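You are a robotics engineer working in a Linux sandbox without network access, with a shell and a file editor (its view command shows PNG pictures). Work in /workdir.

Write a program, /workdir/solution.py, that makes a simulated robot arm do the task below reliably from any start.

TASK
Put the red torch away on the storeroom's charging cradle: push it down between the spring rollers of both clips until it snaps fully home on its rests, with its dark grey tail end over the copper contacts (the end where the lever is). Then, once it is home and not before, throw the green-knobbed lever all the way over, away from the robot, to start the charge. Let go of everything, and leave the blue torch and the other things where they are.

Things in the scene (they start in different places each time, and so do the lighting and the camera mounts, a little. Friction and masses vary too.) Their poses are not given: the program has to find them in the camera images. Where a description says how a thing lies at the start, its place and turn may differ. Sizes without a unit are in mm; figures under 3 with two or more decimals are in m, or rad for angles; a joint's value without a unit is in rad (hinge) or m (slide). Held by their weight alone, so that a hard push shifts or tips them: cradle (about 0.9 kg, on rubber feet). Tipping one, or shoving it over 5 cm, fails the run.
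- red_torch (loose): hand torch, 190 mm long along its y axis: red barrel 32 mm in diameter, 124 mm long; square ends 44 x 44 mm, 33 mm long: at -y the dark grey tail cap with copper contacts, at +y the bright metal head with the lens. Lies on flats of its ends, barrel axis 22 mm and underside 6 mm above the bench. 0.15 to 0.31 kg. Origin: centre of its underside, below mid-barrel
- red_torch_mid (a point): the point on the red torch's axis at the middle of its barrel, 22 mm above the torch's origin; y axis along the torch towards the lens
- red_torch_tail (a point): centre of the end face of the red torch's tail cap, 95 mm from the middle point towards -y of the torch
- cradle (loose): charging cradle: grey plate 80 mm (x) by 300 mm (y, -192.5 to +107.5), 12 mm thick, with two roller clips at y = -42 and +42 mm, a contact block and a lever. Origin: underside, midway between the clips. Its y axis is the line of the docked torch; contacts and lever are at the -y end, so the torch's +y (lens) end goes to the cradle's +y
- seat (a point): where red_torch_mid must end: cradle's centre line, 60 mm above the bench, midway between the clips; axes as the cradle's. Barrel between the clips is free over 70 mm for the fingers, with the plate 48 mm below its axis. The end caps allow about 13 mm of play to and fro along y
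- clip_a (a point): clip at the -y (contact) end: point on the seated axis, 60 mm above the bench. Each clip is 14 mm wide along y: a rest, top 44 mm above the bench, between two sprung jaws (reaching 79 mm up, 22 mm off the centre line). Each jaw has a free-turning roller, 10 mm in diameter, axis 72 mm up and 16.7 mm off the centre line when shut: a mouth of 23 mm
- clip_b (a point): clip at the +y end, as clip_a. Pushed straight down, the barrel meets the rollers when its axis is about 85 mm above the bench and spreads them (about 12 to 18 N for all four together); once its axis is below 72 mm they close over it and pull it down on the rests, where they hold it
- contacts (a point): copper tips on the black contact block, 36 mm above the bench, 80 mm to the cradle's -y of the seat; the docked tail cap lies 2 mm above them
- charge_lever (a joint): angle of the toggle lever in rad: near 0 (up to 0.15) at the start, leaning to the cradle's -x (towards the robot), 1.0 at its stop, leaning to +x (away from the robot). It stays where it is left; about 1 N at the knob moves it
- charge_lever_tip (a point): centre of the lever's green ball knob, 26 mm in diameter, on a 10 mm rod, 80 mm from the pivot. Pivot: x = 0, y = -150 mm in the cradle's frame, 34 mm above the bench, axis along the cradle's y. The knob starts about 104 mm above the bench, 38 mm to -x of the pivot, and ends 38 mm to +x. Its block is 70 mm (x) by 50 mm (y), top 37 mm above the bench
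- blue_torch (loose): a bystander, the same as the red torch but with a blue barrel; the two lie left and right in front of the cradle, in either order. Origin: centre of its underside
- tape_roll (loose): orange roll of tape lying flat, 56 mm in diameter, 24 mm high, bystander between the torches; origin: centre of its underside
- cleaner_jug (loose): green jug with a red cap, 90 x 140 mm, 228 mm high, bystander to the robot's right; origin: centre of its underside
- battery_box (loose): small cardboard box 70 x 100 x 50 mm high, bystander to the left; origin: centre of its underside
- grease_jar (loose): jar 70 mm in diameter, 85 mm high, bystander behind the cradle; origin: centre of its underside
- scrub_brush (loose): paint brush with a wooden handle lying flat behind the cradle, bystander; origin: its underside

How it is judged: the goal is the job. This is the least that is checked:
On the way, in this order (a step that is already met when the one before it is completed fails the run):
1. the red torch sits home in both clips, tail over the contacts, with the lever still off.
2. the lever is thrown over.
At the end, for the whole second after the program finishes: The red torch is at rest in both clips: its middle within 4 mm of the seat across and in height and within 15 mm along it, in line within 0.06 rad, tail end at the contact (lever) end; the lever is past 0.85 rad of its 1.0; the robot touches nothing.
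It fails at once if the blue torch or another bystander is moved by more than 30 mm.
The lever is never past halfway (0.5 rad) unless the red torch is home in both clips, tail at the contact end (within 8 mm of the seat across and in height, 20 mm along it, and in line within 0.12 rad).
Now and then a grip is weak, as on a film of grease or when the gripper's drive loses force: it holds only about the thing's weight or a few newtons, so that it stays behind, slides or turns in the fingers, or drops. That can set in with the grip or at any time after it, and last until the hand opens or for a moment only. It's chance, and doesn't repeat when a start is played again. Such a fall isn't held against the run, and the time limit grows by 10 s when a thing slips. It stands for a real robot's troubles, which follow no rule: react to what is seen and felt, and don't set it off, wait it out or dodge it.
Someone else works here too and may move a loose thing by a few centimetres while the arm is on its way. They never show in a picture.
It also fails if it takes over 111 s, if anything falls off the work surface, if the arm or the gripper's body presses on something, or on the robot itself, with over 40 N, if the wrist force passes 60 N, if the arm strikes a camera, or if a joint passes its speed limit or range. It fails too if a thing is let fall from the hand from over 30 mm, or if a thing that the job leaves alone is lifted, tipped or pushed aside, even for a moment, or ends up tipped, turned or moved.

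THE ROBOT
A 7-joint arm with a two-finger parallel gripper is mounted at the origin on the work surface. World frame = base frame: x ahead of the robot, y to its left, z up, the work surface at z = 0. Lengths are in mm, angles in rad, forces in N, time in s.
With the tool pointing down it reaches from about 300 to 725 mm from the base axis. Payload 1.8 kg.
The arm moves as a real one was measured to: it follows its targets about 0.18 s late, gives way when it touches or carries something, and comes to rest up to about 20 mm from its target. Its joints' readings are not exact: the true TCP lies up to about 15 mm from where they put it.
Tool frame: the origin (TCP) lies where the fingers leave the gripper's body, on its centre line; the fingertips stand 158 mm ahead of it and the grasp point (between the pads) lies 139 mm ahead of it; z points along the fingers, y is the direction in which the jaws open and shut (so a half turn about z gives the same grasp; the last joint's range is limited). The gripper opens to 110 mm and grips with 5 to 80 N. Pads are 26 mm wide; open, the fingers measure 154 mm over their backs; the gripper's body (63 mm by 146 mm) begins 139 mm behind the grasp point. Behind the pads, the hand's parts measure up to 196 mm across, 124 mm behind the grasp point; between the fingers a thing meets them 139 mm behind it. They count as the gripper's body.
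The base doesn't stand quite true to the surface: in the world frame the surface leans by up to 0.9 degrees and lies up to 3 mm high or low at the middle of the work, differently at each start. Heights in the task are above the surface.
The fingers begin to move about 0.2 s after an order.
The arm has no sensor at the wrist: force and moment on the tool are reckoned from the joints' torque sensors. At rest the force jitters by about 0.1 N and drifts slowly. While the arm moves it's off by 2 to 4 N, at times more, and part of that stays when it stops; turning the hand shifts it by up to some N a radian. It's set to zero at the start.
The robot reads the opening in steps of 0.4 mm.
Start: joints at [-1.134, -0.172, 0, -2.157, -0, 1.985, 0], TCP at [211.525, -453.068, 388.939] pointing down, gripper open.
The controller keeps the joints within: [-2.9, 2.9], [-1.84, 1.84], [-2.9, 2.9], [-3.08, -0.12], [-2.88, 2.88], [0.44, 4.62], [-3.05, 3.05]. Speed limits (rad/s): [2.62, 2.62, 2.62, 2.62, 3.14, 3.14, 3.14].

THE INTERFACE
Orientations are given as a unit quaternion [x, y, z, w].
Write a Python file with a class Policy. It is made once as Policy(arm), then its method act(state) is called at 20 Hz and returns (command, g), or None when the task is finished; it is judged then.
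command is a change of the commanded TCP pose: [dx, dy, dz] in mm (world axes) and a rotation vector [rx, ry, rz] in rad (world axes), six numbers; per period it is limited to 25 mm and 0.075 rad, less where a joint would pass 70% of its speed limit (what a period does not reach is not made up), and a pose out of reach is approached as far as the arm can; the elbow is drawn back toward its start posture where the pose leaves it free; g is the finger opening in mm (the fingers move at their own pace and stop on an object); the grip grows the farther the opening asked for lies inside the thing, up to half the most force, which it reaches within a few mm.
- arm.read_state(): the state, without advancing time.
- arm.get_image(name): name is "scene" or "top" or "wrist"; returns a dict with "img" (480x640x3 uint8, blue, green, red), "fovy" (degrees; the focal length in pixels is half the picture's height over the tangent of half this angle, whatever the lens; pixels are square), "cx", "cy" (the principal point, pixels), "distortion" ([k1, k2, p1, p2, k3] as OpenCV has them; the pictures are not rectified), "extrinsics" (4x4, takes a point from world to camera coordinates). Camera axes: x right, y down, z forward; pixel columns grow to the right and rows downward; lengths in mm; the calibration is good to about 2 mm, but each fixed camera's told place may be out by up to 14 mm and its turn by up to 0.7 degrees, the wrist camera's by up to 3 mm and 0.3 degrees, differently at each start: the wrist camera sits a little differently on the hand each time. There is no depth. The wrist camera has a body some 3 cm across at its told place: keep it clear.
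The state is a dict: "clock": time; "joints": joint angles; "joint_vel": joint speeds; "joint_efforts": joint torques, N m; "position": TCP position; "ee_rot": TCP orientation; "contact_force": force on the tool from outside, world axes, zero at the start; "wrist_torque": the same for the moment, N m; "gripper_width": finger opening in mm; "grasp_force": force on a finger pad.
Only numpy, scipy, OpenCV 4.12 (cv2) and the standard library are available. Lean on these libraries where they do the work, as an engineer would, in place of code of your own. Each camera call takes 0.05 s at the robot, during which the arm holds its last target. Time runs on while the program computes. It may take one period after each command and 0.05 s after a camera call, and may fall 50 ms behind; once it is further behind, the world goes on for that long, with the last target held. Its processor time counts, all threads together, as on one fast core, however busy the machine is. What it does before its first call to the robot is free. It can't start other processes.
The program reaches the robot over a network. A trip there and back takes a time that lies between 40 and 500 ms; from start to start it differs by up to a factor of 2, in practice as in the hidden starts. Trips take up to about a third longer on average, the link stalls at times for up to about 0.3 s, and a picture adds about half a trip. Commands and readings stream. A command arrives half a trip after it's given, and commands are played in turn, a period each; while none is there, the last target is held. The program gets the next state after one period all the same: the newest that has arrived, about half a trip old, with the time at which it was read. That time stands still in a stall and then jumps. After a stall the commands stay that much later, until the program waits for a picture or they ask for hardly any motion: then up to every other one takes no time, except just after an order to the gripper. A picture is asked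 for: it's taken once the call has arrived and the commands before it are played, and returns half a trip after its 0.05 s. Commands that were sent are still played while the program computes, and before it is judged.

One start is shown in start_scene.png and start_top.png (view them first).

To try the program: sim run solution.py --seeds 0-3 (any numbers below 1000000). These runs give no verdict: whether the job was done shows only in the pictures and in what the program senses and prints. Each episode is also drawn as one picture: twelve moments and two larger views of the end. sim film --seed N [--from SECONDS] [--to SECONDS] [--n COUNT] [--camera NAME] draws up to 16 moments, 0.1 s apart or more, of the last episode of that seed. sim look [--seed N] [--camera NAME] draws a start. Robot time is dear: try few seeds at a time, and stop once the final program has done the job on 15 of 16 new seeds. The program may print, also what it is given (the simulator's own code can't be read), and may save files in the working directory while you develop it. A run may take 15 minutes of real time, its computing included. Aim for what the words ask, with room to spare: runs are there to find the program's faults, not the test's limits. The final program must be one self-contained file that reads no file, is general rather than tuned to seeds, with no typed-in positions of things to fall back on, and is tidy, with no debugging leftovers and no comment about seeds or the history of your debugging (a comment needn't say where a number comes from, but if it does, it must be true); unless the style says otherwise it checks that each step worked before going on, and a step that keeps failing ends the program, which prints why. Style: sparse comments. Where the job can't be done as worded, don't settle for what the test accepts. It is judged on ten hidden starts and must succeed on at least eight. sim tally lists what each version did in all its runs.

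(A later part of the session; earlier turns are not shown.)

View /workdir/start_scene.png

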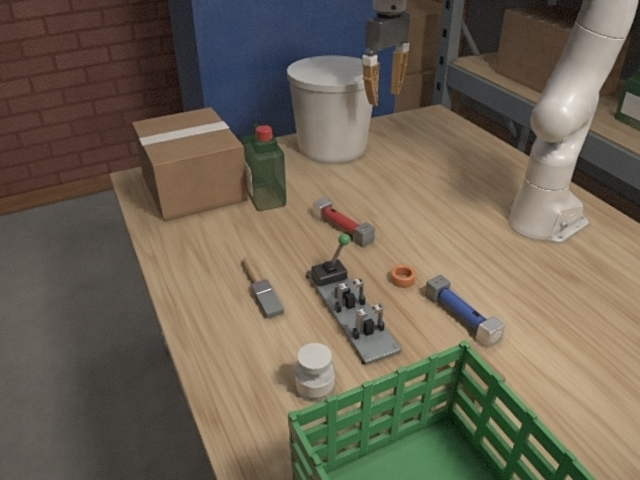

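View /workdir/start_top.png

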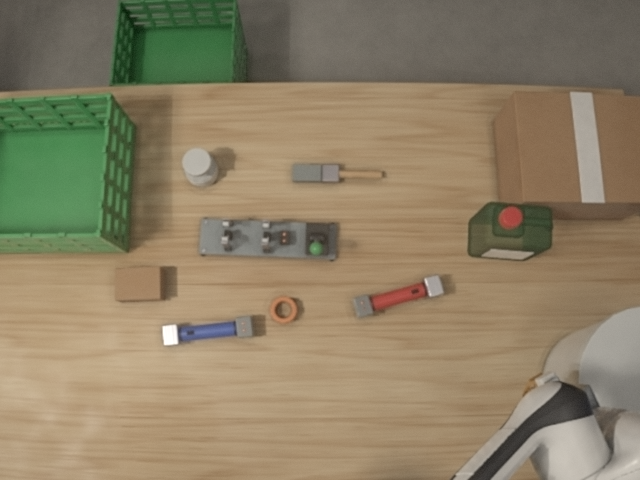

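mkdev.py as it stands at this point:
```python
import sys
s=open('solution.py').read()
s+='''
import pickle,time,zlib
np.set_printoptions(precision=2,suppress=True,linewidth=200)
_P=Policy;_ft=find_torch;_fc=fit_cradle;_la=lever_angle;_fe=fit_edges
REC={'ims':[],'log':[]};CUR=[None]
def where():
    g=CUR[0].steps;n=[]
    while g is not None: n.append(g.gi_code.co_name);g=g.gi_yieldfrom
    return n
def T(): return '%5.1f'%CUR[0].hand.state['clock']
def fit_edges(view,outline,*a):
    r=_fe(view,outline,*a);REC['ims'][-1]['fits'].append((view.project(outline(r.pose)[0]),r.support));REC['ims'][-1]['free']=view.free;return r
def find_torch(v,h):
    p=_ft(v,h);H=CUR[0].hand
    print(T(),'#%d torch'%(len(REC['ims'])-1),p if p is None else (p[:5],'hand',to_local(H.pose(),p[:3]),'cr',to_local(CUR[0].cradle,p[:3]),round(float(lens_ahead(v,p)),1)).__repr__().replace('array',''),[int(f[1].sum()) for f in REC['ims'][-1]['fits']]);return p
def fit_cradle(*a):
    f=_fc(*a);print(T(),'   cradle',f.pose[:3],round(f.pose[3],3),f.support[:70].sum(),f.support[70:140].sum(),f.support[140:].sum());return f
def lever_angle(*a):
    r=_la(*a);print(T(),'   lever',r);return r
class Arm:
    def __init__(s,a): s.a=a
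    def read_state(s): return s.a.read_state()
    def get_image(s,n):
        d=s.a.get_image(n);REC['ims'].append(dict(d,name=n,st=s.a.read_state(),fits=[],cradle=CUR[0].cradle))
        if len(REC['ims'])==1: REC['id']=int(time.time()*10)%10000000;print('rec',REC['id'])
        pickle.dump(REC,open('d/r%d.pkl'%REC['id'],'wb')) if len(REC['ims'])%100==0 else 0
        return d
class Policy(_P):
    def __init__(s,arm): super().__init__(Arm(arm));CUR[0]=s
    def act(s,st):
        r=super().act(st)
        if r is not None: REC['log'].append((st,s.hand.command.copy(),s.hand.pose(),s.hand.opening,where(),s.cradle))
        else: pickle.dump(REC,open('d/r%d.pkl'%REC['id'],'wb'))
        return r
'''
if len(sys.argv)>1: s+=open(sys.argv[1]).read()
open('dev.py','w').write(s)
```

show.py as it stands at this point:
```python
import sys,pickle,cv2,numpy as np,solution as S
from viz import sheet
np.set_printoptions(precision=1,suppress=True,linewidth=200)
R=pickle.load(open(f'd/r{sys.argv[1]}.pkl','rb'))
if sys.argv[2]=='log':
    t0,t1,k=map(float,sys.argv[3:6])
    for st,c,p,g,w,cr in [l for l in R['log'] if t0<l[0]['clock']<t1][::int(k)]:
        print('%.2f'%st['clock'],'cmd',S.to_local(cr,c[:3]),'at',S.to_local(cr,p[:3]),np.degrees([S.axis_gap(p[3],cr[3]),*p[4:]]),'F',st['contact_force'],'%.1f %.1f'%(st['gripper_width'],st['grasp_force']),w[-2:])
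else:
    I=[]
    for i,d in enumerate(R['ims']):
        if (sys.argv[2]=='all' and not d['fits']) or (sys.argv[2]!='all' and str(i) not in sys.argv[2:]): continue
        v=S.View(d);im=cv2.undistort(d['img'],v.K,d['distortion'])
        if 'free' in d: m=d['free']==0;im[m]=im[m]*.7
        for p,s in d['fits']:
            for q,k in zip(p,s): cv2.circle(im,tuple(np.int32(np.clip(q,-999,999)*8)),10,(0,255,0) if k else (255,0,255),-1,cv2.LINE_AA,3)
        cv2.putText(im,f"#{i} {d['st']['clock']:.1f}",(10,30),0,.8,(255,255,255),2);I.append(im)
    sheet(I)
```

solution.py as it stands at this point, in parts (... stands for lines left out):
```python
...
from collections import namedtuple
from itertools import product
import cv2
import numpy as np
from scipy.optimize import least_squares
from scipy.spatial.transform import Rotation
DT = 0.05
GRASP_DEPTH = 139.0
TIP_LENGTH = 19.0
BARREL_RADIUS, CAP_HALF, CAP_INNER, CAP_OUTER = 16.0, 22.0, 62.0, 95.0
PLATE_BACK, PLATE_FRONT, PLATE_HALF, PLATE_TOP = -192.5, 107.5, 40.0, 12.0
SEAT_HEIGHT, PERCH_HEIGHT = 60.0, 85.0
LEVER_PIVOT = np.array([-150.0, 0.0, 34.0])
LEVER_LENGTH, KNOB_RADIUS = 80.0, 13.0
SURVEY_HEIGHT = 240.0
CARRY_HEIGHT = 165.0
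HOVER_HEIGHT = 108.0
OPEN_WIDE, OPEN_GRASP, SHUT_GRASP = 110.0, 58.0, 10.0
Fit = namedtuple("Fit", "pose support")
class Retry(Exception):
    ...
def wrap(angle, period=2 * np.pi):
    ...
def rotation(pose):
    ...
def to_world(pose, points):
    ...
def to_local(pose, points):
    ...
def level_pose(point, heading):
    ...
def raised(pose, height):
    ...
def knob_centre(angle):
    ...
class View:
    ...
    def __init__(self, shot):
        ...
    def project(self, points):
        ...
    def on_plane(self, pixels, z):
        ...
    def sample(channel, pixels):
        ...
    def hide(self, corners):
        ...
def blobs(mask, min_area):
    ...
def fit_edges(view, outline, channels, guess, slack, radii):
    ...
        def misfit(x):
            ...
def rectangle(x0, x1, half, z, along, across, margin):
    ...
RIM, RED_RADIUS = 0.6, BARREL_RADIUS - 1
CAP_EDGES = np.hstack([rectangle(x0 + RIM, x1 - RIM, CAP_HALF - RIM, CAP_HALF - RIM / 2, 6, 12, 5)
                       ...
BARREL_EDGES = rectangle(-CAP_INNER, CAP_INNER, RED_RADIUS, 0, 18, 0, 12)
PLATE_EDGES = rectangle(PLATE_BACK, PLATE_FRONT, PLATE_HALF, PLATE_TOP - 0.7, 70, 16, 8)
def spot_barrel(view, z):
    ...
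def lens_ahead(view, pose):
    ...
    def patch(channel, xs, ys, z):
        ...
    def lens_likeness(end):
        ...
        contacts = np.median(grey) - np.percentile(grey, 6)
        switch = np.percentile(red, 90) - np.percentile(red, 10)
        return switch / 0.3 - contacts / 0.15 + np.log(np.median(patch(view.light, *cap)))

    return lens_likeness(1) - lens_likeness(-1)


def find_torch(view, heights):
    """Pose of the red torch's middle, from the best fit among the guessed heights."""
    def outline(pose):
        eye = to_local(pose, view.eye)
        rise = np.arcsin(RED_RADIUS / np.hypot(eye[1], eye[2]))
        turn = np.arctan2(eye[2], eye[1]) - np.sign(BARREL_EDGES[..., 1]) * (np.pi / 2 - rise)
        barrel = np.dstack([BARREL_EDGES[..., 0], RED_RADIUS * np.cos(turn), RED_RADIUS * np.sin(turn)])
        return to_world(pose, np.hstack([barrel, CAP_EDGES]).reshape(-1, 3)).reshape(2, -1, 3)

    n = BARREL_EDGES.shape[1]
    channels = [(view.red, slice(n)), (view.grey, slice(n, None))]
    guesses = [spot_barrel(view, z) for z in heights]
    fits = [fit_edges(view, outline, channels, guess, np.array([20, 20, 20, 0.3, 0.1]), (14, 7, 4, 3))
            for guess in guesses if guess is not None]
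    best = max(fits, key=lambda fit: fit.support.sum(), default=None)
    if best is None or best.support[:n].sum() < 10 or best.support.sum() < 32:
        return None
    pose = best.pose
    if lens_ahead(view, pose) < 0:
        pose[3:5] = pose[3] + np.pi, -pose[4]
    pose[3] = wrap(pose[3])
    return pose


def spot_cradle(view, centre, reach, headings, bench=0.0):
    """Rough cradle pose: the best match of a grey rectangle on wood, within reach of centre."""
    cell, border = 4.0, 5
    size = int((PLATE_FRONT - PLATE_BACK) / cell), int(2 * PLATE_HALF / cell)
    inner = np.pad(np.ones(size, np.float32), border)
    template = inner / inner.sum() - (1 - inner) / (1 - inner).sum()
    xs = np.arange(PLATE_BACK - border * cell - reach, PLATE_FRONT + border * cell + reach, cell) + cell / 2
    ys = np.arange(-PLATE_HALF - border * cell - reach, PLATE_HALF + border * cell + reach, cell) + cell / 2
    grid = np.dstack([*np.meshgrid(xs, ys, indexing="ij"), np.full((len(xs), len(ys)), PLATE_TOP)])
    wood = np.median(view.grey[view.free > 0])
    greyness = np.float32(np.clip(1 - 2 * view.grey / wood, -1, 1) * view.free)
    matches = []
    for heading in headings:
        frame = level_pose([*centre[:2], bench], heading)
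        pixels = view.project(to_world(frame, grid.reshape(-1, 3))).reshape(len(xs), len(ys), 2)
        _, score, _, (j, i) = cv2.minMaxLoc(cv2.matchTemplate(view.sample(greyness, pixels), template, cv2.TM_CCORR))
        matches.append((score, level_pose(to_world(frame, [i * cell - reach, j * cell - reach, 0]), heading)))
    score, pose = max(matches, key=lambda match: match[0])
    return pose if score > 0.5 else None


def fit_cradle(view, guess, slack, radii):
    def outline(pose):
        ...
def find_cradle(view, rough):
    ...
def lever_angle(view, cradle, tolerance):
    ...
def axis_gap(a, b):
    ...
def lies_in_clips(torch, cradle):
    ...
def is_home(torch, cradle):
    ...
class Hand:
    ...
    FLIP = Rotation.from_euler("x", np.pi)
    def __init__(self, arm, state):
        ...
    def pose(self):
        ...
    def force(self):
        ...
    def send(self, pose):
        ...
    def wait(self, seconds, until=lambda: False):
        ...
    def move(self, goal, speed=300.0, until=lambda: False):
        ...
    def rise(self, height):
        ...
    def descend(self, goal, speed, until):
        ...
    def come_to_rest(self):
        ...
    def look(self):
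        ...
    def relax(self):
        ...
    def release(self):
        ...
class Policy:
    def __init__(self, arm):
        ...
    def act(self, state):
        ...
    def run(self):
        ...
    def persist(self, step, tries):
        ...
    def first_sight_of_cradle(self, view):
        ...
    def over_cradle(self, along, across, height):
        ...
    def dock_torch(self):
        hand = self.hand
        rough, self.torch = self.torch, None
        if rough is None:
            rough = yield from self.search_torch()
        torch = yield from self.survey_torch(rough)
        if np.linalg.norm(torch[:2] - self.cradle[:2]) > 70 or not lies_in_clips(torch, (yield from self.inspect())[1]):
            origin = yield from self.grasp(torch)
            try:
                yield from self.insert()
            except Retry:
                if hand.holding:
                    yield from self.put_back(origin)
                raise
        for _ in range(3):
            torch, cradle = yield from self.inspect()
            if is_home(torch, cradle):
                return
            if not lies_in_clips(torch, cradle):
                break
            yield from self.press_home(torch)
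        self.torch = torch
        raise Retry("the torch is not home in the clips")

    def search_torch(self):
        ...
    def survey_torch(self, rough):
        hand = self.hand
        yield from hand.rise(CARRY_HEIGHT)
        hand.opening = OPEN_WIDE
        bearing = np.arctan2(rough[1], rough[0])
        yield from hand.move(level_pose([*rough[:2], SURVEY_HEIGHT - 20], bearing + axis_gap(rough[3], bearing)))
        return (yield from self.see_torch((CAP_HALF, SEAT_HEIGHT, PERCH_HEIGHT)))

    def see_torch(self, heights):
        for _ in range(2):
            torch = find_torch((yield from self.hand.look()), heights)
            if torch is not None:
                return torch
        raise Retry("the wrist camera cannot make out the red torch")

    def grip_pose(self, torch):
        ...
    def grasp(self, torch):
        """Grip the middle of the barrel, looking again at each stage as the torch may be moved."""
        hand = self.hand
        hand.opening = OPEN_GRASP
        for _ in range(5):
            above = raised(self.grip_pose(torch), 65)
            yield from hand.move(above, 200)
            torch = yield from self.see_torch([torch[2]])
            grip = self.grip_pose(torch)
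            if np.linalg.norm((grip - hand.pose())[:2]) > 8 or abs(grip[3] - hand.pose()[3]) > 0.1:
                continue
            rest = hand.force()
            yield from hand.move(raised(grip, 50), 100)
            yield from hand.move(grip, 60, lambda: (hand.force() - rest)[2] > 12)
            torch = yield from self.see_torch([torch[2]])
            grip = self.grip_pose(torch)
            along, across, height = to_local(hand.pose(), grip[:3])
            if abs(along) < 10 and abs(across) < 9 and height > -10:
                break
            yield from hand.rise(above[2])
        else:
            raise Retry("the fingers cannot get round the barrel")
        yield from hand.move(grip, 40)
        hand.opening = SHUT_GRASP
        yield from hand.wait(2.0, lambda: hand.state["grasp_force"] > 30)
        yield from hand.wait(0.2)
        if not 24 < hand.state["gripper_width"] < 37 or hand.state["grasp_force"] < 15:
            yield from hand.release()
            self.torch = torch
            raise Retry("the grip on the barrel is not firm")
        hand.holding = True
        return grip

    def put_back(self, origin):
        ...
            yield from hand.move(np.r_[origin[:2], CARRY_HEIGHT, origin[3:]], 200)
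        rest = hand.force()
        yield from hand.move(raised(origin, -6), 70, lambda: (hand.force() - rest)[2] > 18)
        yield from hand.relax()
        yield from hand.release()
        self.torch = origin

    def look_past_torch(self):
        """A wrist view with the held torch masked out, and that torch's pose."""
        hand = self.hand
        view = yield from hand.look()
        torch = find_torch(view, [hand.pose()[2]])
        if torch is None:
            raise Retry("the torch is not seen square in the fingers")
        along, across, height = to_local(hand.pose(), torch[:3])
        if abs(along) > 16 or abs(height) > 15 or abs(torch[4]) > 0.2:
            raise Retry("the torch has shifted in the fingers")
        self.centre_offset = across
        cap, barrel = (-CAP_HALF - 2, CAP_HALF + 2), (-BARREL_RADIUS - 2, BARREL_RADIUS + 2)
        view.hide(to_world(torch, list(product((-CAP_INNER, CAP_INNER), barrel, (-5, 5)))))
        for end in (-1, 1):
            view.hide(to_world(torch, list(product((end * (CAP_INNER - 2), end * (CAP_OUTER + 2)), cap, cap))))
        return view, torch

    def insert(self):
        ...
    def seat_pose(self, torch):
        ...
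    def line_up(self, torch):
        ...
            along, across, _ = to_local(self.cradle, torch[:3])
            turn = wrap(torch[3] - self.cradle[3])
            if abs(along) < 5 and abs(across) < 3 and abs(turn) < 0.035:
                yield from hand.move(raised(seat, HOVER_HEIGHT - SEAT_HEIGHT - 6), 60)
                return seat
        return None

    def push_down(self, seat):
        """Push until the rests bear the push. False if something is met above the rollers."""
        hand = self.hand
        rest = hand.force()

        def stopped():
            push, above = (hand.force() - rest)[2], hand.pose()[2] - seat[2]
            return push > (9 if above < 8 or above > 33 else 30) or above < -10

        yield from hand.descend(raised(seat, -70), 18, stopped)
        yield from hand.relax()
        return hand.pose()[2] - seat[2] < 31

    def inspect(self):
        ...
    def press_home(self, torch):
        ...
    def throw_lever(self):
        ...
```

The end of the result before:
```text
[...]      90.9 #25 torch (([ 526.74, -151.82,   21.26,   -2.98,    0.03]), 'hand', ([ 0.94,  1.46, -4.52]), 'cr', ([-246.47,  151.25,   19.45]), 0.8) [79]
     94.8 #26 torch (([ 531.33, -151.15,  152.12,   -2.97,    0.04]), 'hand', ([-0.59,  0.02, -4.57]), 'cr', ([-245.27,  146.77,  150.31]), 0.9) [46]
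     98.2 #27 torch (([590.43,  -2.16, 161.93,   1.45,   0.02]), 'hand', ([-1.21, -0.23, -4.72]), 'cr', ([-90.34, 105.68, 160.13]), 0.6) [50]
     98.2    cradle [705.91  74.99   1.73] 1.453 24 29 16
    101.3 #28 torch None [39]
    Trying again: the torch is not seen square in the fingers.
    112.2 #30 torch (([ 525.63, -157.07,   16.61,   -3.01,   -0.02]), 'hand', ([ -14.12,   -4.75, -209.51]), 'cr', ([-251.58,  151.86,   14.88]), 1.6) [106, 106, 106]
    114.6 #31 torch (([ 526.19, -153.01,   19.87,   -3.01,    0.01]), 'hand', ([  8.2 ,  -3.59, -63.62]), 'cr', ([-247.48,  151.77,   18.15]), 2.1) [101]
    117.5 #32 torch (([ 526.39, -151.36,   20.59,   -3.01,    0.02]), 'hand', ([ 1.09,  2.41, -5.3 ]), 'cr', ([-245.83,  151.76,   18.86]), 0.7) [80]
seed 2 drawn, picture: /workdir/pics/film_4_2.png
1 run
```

```bash
cd /workdir; python3 show.py 2189505 4 5 6 7 11 13 2>&1 | tail -1; ls d
```

View /workdir/pics/film_4_2.png

```text
FileNotFoundError: [Errno 2] No such file or directory: 'd/r2189505.pkl'
p0.pkl
p1.pkl
p1_1799218502.pkl
```

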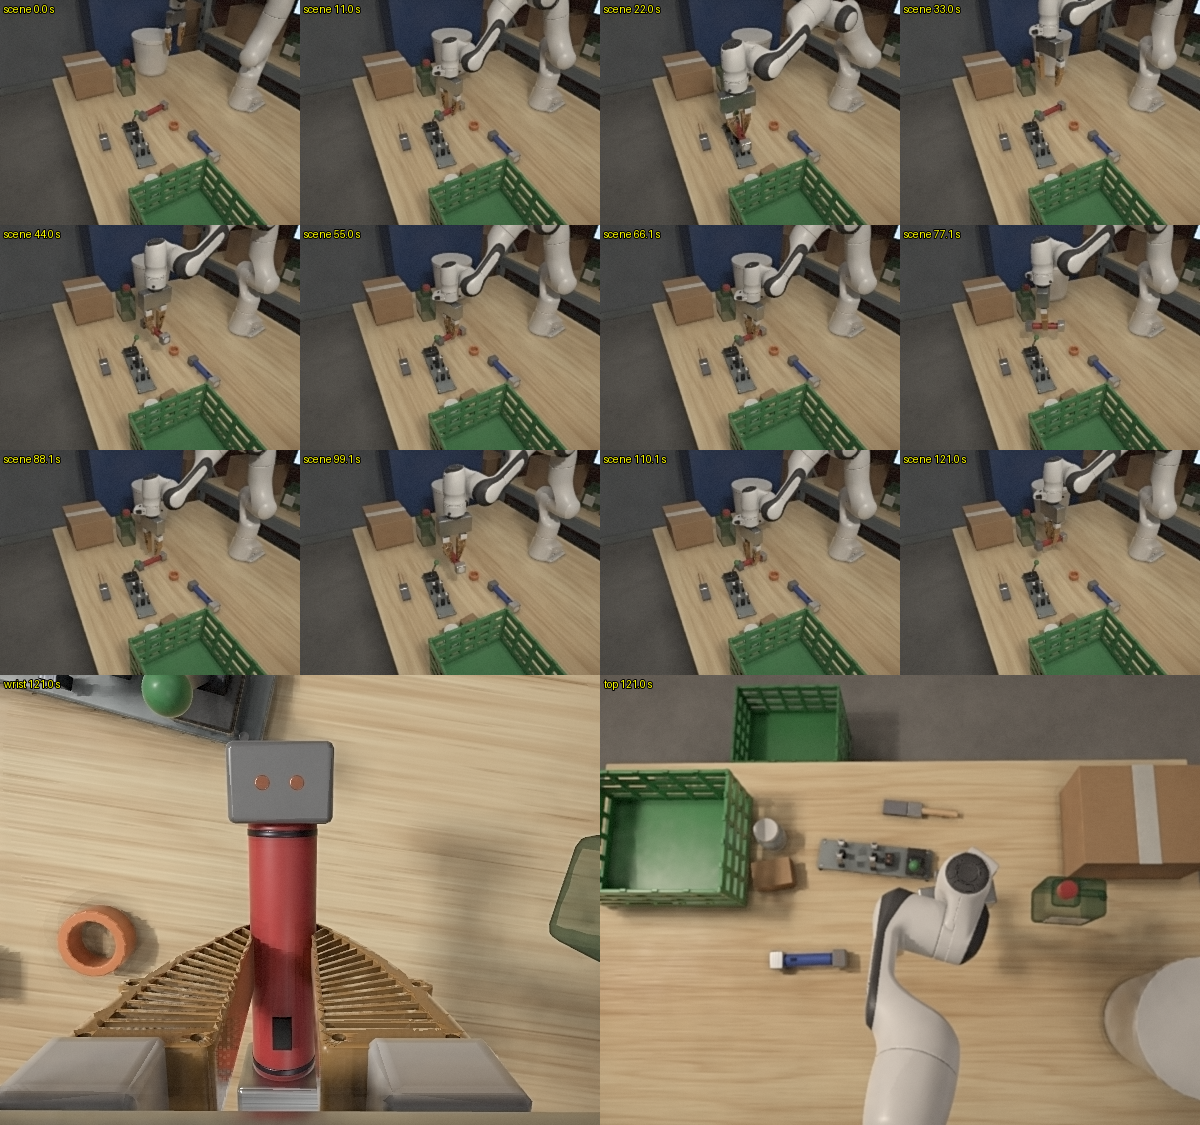

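```bash
cd /workdir; python3 - <<'E'
s=open('solution.py').read()
def rep(a,b):
    global s
    assert s.count(a)==1,a
    s=s.replace(a,b)
rep('''def find_torch(view, heights):
    """Pose of the red torch's middle, from the best fit among the guessed heights."""''','''def find_torch(view, heights, heading=None):
    """Pose of the red torch's middle, from the best fit among the guessed heights.

    A rough heading, if known, settles which end is the lens.
    """''')
rep("    if lens_ahead(view, pose) < 0:","    if (lens_ahead(view, pose) if heading is None else np.cos(pose[3] - heading)) < 0:")
rep("best.support[:n].sum() < 10 or best.support.sum() < 32","best.support[:n].sum() < 6 or best.support.sum() < 28")
rep('''    def see_torch(self, heights):
        for _ in range(2):
            torch = find_torch((yield from self.hand.look()), heights)''','''    def see_torch(self, heights, heading=None):
        for _ in range(2):
            torch = find_torch((yield from self.hand.look()), heights, heading)''')
s=s.replace("self.see_torch([torch[2]])","self.see_torch([torch[2]], torch[3])")
rep("origin = yield from self.grasp(torch)","origin, lens_first = yield from self.grasp(torch)")
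rep("yield from self.insert()","yield from self.insert(lens_first)")
rep("        return grip\n","        return grip, np.cos(torch[3] - grip[3]) > 0\n")
a=s.index("    def look_past_torch");b=s.index("    def push_down")
s=s[:a]+'''    def check_hold(self, view):
        """Where the middle of the torch is in the hand's frame."""
        here = self.hand.pose()
        torch = find_torch(view, [here[2]], here[3])
        if torch is None:
            raise Retry("the torch is not seen square in the fingers")
        held = to_local(here, torch[:3])
        if abs(held[0]) > 16 or abs(held[2]) > 15 or abs(torch[4]) > 0.2:
            raise Retry("the torch has shifted in the fingers")
        self.centre_offset = held[1]
        return held

    def insert(self, lens_first):
        hand = self.hand
        yield from hand.rise(CARRY_HEIGHT)
        self.check_hold((yield from hand.look()))
        for _ in range(3):
            beside = self.over_cradle(0 if lens_first else -85, 100, CARRY_HEIGHT)
            beside[3] = self.cradle[3] - (0 if lens_first else np.pi)
            yield from hand.rise(CARRY_HEIGHT)
            yield from hand.move(beside, 250)
            view = yield from hand.look()
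            held = self.check_hold(view)
            hide_torch(view, hand.pose(), held)
            cradle = find_cradle(view, self.cradle)
            if cradle is None:
                continue
            self.cradle = cradle
            if (yield from self.line_up(held)) and (yield from self.push_down(self.seat_pose(held))):
                yield from hand.release()
                return
        raise Retry("the torch cannot be lined up with the clips")

    def seat_pose(self, held):
        """The hand pose that puts the held torch on the seat."""
        seat = self.over_cradle(0, 0, SEAT_HEIGHT)
        seat[:3] = to_world(seat, -held)
        return seat

    def line_up(self, held):
        """Hover over the rollers until the plate is seen centred under the torch."""
        hand = self.hand
        yield from hand.move(raised(self.seat_pose(held), CARRY_HEIGHT - SEAT_HEIGHT), 200)
        for _ in range(4):
            yield from hand.move(raised(self.seat_pose(held), HOVER_HEIGHT - SEAT_HEIGHT), 120)
            view = yield from hand.look()
            hide_torch(view, hand.pose(), held)
            fit = fit_cradle(view, self.cradle, [1, 1, 0.5, 0.01], (10, 5, 3))
            if fit.support[:140].reshape(2, -1).sum(1).min() < 5:
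                return False
            self.cradle = fit.pose
            seat, here = self.seat_pose(held), hand.pose()
            along, across, _ = to_local(seat, here[:3])
            if abs(along) < 6 and abs(across) < 4 and abs(here[3] - seat[3]) < 0.04:
                yield from hand.move(raised(seat, HOVER_HEIGHT - SEAT_HEIGHT - 6), 60)
                return True
        return False

'''+s[b:]
rep('''def spot_cradle(''','''def hide_torch(view, hand, held):
    cap, barrel = (-CAP_HALF - 2, CAP_HALF + 2), (-BARREL_RADIUS - 2, BARREL_RADIUS + 2)
    view.hide(to_world(hand, held + list(product((-CAP_INNER, CAP_INNER), barrel, (-5, 5)))))
    for end in (-1, 1):
        view.hide(to_world(hand, held + list(product((end * (CAP_INNER - 2), end * (CAP_OUTER + 2)), cap, cap))))


def spot_cradle(''')
open('solution.py','w').write(s)
s=open('mkdev.py').read()
rep("def find_torch(v,h):\n    p=_ft(v,h)","def find_torch(v,*h):\n    p=_ft(v,*h)")
rep("        pickle.dump(REC,open('d/r%d.pkl'%REC['id'],'wb')) if len(REC['ims'])%100==0 else 0","        if len(REC['ims'])%6==0: flush(-1)")
rep("else: pickle.dump(REC,open('d/r%d.pkl'%REC['id'],'wb'))","else: flush(None)")
rep("class Arm:","""N=[0,0]
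def flush(e):
    a,b=REC['ims'][N[0]:e],REC['log'][N[1]:];N[0]+=len(a);N[1]+=len(b)
    with open('d/r%d.pkl'%REC['id'],'ab') as f: pickle.dump((a,b),f)
class Arm:""")
open('mkdev.py','w').write(s)
s=open('show.py').read()
rep("R=pickle.load(open(f'd/r{sys.argv[1]}.pkl','rb'))","R=load(sys.argv[1])")
rep("import sheet","import sheet,load")
open('show.py','w').write(s)
open('viz.py','a').write('''def load(i):
    R={'ims':[],'log':[]};f=open(f'd/r{i}.pkl','rb')
    while f.peek(1):
        a,b=pickle.load(f);R['ims']+=a;R['log']+=b
    return R
''')
E
python3 mkdev.py; sim run dev.py --seeds 2
```

```text
seed 2: ran (66.27 s, 0.66 s of it while the program computed)
  peaks (forces smoothed over 0.04 s; joint_speed as a share of its limit): {'wrist_N': 21.59, 'joint_speed': 0.47}; upsets: ['red_torch was moved 19 mm at 5.1 s']
  printed:
    /workdir/dev.py:170: RuntimeWarning: divide by zero encountered in log
      return switch / 0.3 - contacts / 0.15 + np.log(np.median(patch(view.light, *cap)))
    rec 2192449
      4.1 #1 torch (([ 512.39, -155.33,   16.12,   -2.89,   -0.03]), 'hand', ([ -12.68,  -24.33, -201.26]), 'cr', ([-262.71,  176.27,   16.12]), 1.8) [106, 107, 107]
      6.5 #2 torch (([ 529.85, -160.08,   19.46,   -2.89,    0.01]), 'hand', ([ 13.24,  -7.68, -63.91]), 'cr', ([-265.92,  158.46,   19.46]), 2.1) [104]
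      8.1 #3 torch (([ 529.91, -160.26,   19.26,   -2.89,    0.01]), 'hand', ([  3.96,  -0.84, -70.76]), 'cr', ([-266.09,  158.38,   19.26]), 2.1) [99]
     11.1 #4 torch (([ 530.02, -158.71,   21.  ,   -2.89,    0.03]), 'hand', ([-1.09,  3.17, -1.88]), 'cr', ([-264.54,  158.41,   21.  ]), 0.1) [76]
     14.8 #5 torch (([ 533.04, -165.06,  155.45,    0.25,   -0.05]), 'hand', ([-2.78,  0.08, -1.55]), 'cr', ([-270.6 ,  154.85,  155.45]), inf) [49]
     18.3 #6 torch (([599.12,  18.74, 161.98,  -1.63,  -0.02]), 'hand', ([-4.07, -0.13, -2.95]), 'cr', ([-81.75, 105.04, 161.98]), inf) [52]
     18.3    cradle [705.9   75.57   2.54] 1.454 26 16 16
     21.4    cradle [705.97  75.56  -1.75] 1.451 18 33 0
     30.4    cradle [706.32  71.23  -4.11] 1.451 65 62 16
     30.4 #9 torch (([705.84,  74.56,  50.43,   1.45,  -0.09]), 'hand', ([ -32.56,  -16.46, -193.82]), 'cr', ([-1.01,  0.01, 52.18]), 2.1) [143, 61, 61, 56]
     30.4    lever 0.07500000000000023
     41.1    cradle [709.19 100.11  -5.65] 1.45 63 59 12
     41.1 #13 torch (([705.24,  75.1 ,  50.05,   1.45,  -0.1 ]), 'hand', ([ -21.88,  -12.42, -185.65]), 'cr', ([ 3.71,  1.54, 54.15]), 2.2) [134, 60, 60, 59]
     41.1    lever None
    Trying again: the lever is not seen at its stop.
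     41.1    lever None
     51.8    cradle [708.83  93.23  -4.42] 1.45 63 65 11
     51.8 #17 torch (([705.53,  73.75,  52.87,   1.44,  -0.11]), 'hand', ([  -0.36,   -6.68, -179.44]), 'cr', ([-26.61,   0.46,  58.51]), 2.3) [139, 58, 59, 58]
     51.8    lever None
    Trying again: the lever is not seen at its stop.
     51.8    lever None
     64.0    cradle [708.77  94.8   -4.71] 1.45 64 61 12
     64.0 #22 torch (([705.5 ,  74.96,  49.55,   1.45,  -0.16]), 'hand', ([  -2.57,  -11.58, -185.47]), 'cr', ([-18.54,   1.12,  53.97]), 2.3) [137, 61, 62, 57]
     64.0    lever None
    Giving up: the lever is not seen at its stop.
seed 2 drawn, picture: /workdir/pics/film_5_2.png
1 run
```

```bash
cd /workdir; python3 show.py 2192449 4 5 6 7 9 10 11 12 13; python3 show.py 2192449 log 21 41 5
```

View /workdir/m.png

```text
21.45 cmd [ -1.4  -2.5 121.4] at [ -3.8   1.7 115.3] [ 0.1 -0.1 -1.7] F [-0.8 -0.4 -2.8] 29.1 40.0 ['line_up', 'move']
21.70 cmd [ -1.6  -4.  113.2] at [ -3.8   1.7 115.3] [ 0.1 -0.1 -1.7] F [-0.7 -0.5 -2.7] 29.1 40.0 ['line_up', 'move']
21.94 cmd [ -1.7  -4.3 109.1] at [ -3.8   1.7 115.3] [ 0.1 -0.1 -1.7] F [-0.7 -0.7 -2.8] 29.1 40.0 ['push_down', 'descend']
22.19 cmd [ -1.7  -4.4 104.6] at [ -3.4  -0.8 114.9] [ 0.1 -0.1 -1.2] F [-1.2  0.8 -1.8] 29.1 40.0 ['push_down', 'descend']
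22.45 cmd [ -1.9  -3.8 100.1] at [ -2.6  -4.4 105.7] [ 0.1  0.1 -0. ] F [-1.1 -3.6 -2.9] 29.1 40.0 ['push_down', 'descend']
22.69 cmd [-2.1 -3.3 95.6] at [ -3.1  -3.1 101. ] [ 0.1  0.  -0. ] F [-1.1 -3.2 -3.2] 29.1 40.0 ['push_down', 'descend']
22.94 cmd [-2.2 -2.9 91.1] at [-3.7 -2.7 98.5] [ 0.1 -0.   0.1] F [-0.5 -2.6 -1.9] 29.1 40.0 ['push_down', 'descend']
23.20 cmd [-2.2 -2.7 86.6] at [-4.1 -1.  94.7] [ 0.1 -0.1 -0. ] F [-2.5 -2.1  0.2] 29.1 40.0 ['push_down', 'descend']
23.45 cmd [-2.2 -2.8 82.1] at [-4.   1.3 91.8] [ 0.1 -0.1 -0.3] F [-4.6 -1.9  3.7] 29.1 40.0 ['push_down', 'descend']
23.70 cmd [-2.2 -3.  77.6] at [-4.   1.3 91.8] [ 0.1 -0.1 -0.3] F [-4.7 -1.9  5.4] 29.1 40.0 ['push_down', 'descend']
23.94 cmd [-2.2 -3.2 73.1] at [-4.   1.3 91.6] [ 0.2 -0.2 -0.3] F [-5.5 -2.   8.6] 29.1 40.0 ['push_down', 'descend']
24.20 cmd [-2.2 -3.4 68.6] at [-4.   1.4 91.4] [ 0.2 -0.2 -0.2] F [-5.8 -1.9 11. ] 29.1 40.0 ['push_down', 'descend']
24.45 cmd [-2.2 -3.7 64.1] at [-4.   1.3 91.2] [ 0.2 -0.2 -0.1] F [-6.  -2.  12.9] 29.1 40.0 ['push_down', 'descend']
24.70 cmd [-2.2 -3.8 59.6] at [-4.   0.7 90.2] [ 0.2 -0.1  0.1] F [-5.3 -2.7 13.5] 29.1 40.0 ['push_down', 'descend']
24.94 cmd [-2.2 -3.9 55.1] at [-3.9 -0.1 88.6] [ 0.2 -0.1  0.3] F [-4.4 -3.  13.6] 29.1 40.0 ['push_down', 'descend']
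25.20 cmd [-2.3 -3.9 50.6] at [-3.8  0.7 83.1] [ 0.2 -0.1  0.5] F [-2.  -1.1  4.3] 29.1 40.0 ['push_down', 'descend']
25.44 cmd [-2.3 -4.1 47.9] at [-3.8  2.1 66.5] [ 0.2 -0.1  0.3] F [-4.9 -1.2  8.2] 29.1 40.1 ['come_to_rest', 'wait']
25.70 cmd [-2.3 -4.1 47.9] at [-3.8  2.1 66.4] [ 0.2 -0.1  0.3] F [-4.8 -1.3  7.4] 29.1 40.1 ['come_to_rest', 'wait']
26.76 cmd [-2.  -3.2 57.1] at [-3.8  2.2 66.3] [ 0.2 -0.1  0.3] F [-4.9 -1.6 10.1] 29.1 40.1 ['relax', 'move']
27.02 cmd [-1.4 -1.8 73.3] at [-3.8  2.2 66.3] [ 0.2 -0.1  0.3] F [-4.9 -1.6 10.1] 29.1 40.1 ['relax', 'move']
27.27 cmd [-1.4 -1.7 74.1] at [-3.8  2.2 66.3] [ 0.2 -0.1  0.3] F [-4.9 -1.6 10.2] 29.1 40.1 ['release', 'wait']
27.52 cmd [-1.4 -1.7 74.1] at [-3.8  2.1 66.5] [ 0.2 -0.1  0.3] F [-4.  -2.   5.4] 29.1 40.1 ['release', 'wait']
27.77 cmd [-1.4 -1.7 74.1] at [-3.7  2.  66.7] [ 0.2 -0.2  0.3] F [-3.3 -1.9  1.3] 29.1 40.1 ['release', 'wait']
28.02 cmd [-1.4 -1.7 78.4] at [-4.5  1.6 67.4] [ 0.2 -0.2  0.4] F [-0.9 -1.2  0.4] 56.3 0.0 ['rise', 'move']
28.27 cmd [ -1.4  -1.7 114.9] at [-5.1  1.4 67.5] [ 0.2 -0.2  0.4] F [-0.7 -1.2  0.5] 57.8 0.0 ['rise', 'move']
28.52 cmd [ -1.4  -1.7 158.8] at [-5.   1.4 67.5] [ 0.2 -0.2  0.4] F [-0.5 -1.3  0.3] 57.8 0.0 ['rise', 'move']
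28.76 cmd [ -2.5  -1.8 177.7] at [-4.7  0.3 69.7] [ 0.2 -0.2  0.6] F [-0.5 -1.5 -0.7] 57.8 0.0 ['inspect', 'move']
29.01 cmd [-23.5  -3.6 236.3] at [-3.4 -6.3 98.1] [ 0.2 -0.   1.6] F [-0.4 -2.3 -1.6] 57.8 0.0 ['inspect', 'move']
29.27 cmd [-27.6  -3.9 247.8] at [ -3.8  -6.6 151.8] [ 0.1 -0.   1.9] F [-1.9 -1.8 -1.2] 57.8 0.0 ['come_to_rest', 'wait']
29.52 cmd [-27.6  -3.9 247.8] at [ -5.6  -5.7 177.4] [-0.  -0.1  2. ] F [-1.5 -1.8 -1.5] 60.9 0.0 ['come_to_rest', 'wait']
30.71 cmd [-48.9  12.9 233.2] at [-27.3  -7.4 249.2] [-1.7 -0.7  2.1] F [-0.9 -1.8  0.3] 110.0 0.0 ['throw_lever', 'move']
30.96 cmd [-100.7   45.2  199. ] at [-27.3  -7.4 249.2] [-1.7 -0.7  2.1] F [-0.7 -2.   0.3] 110.0 0.0 ['throw_lever', 'move']
31.22 cmd [-141.3   70.5  172.2] at [-27.4  -7.3 248.9] [-1.7 -0.7  2.1] F [-0.2 -1.6  0.8] 110.0 0.0 ['throw_lever', 'move']
31.47 cmd [-146.    73.4  162.9] at [-47.3   3.2 230.2] [-1.  -1.   0.6] F [-0.3 -0.2  0.6] 23.1 0.0 ['throw_lever', 'move']
31.72 cmd [-146.    73.4  136.1] at [-103.2   27.8  194.6] [-0.3 -0.8 -0.7] F [ 0.9 -0.4 -0.2] 0.4 0.0 ['throw_lever', 'move']
31.97 cmd [-146.    73.4  112. ] at [-149.6   59.9  167.3] [ 0.  -0.5 -2. ] F [-2.4 -2.8 -1.7] 0.4 0.0 ['throw_lever', 'move']
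32.20 cmd [-146.    73.4  109.1] at [-153.8   70.2  160. ] [ 0.1 -0.3 -2. ] F [-0.8 -1.5  0.3] 0.4 0.0 ['come_to_rest', 'wait']
32.47 cmd [-146.    73.4  109.1] at [-151.5   74.   139.6] [ 0.3 -0.3 -1.6] F [-3.4 -1.9  1. ] 0.4 0.0 ['come_to_rest', 'wait']
33.57 cmd [-146.    69.4  109.2] at [-150.3   76.4  107.1] [ 0.4 -0.3 -1.9] F [-1.2 -1.4  0.5] 0.4 0.0 ['throw_lever', 'move']
33.82 cmd [-146.    58.9  109.3] at [-150.3   76.4  107.1] [ 0.4 -0.3 -1.9] F [-1.1 -1.5  0.6] 0.4 0.0 ['throw_lever', 'move']
34.06 cmd [-146.    44.   109.4] at [-150.2   76.4  107.1] [ 0.4 -0.3 -1.9] F [-0.9 -1.6  0.6] 0.4 0.0 ['throw_lever', 'move']
34.32 cmd [-145.9   27.   109.6] at [-149.9   75.6  107.3] [ 0.5 -0.3 -1.8] F [-0.4 -1.8  0. ] 0.4 0.0 ['throw_lever', 'move']
34.47 cmd [-145.9    9.9  109.8] at [-149.8   73.2  108.8] [ 0.5 -0.2 -1.6] F [-0.4 -2.2 -1. ] 0.4 0.0 ['throw_lever', 'move']
34.82 cmd [-145.8   -5.   110. ] at [-149.9   54.2  114.7] [ 0.4 -0.2 -0.3] F [-3.8 -2.   2.4] 0.4 1.5 ['throw_lever', 'move']
35.07 cmd [-145.8  -15.5  110.1] at [-149.9   36.7  118. ] [ 0.4 -0.2  0.8] F [-2.6 -2.   1.9] 0.4 1.1 ['throw_lever', 'move']
35.32 cmd [-145.8  -19.5  110.2] at [-150.1   19.4  112.4] [ 0.4 -0.2  1.1] F [-0.1 -1.1  0.8] 0.4 0.6 ['throw_lever', 'move']
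35.57 cmd [-145.8  -19.5  110.2] at [-150.2    3.4  109.7] [ 0.4 -0.2  1.3] F [-1.  -1.8 -1.8] 0.4 0.3 ['come_to_rest', 'wait']
36.68 cmd [-145.8  -21.6  110.2] at [-150.3   -7.2  107.9] [ 0.3 -0.1  0.4] F [-4.7 -0.6  0.7] 0.4 2.0 ['throw_lever', 'move']
36.94 cmd [-145.8  -32.2  110.2] at [-150.3   -7.2  107.9] [ 0.3 -0.1  0.4] F [-4.6 -0.6  0.7] 0.4 2.0 ['throw_lever', 'move']
37.19 cmd [-145.8  -32.8  110.2] at [-150.3   -7.2  107.9] [ 0.3 -0.1  0.4] F [-4.7 -0.6  0.8] 0.4 2.0 ['come_to_rest', 'wait']
37.44 cmd [-145.8  -31.9  110.2] at [-150.2  -21.4  108.8] [0.3 0.  0.5] F [-5.5  0.1  0.2] 0.4 2.0 ['throw_lever', 'move']
38.51 cmd [-145.8  -15.9  110.2] at [-150.2  -21.4  108.8] [0.3 0.  0.5] F [-4.2 -2.2  2.1] 0.4 2.0 ['throw_lever', 'move']
38.75 cmd [-145.8  -12.8  123.3] at [-150.2  -21.4  108.8] [0.3 0.  0.5] F [-4.2 -2.1  2.1] 0.4 2.0 ['rise', 'move']
39.01 cmd [-145.8  -12.8  164.8] at [-150.2  -21.4  108.8] [0.3 0.  0.5] F [-4.2 -2.   2.2] 0.4 2.0 ['rise', 'move']
39.25 cmd [-131.6  -11.6  179.5] at [-150.3  -17.1  108.5] [0.3 0.1 0.2] F [-4.8 -1.9  3.1] 0.4 2.5 ['inspect', 'move']
39.51 cmd [-73.   -6.8 214.1] at [-150.   -11.3  113.3] [ 0.3  0.1 -0.1] F [-3.1 -2.8 -4. ] 0.4 1.5 ['inspect', 'move']
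39.76 cmd [-27.5  -3.1 240.9] at [-149.1  -17.2  152.7] [0.4 0.2 1.4] F [-1.6 -0.8 -0.7] 0.4 0.0 ['inspect', 'move']
40.01 cmd [-25.8  -3.  242. ] at [-137.1  -16.1  177. ] [0.9 0.6 1.8] F [-1.7 -4.1 -1. ] 39.3 0.0 ['come_to_rest', 'wait']
40.24 cmd [-56.   -2.6 242.6] at [-52.4  -6.6 240.9] [1.  1.6 1.6] F [ 0.6 -2.1  1. ] 108.1 0.0 ['throw_lever', 'move']
```

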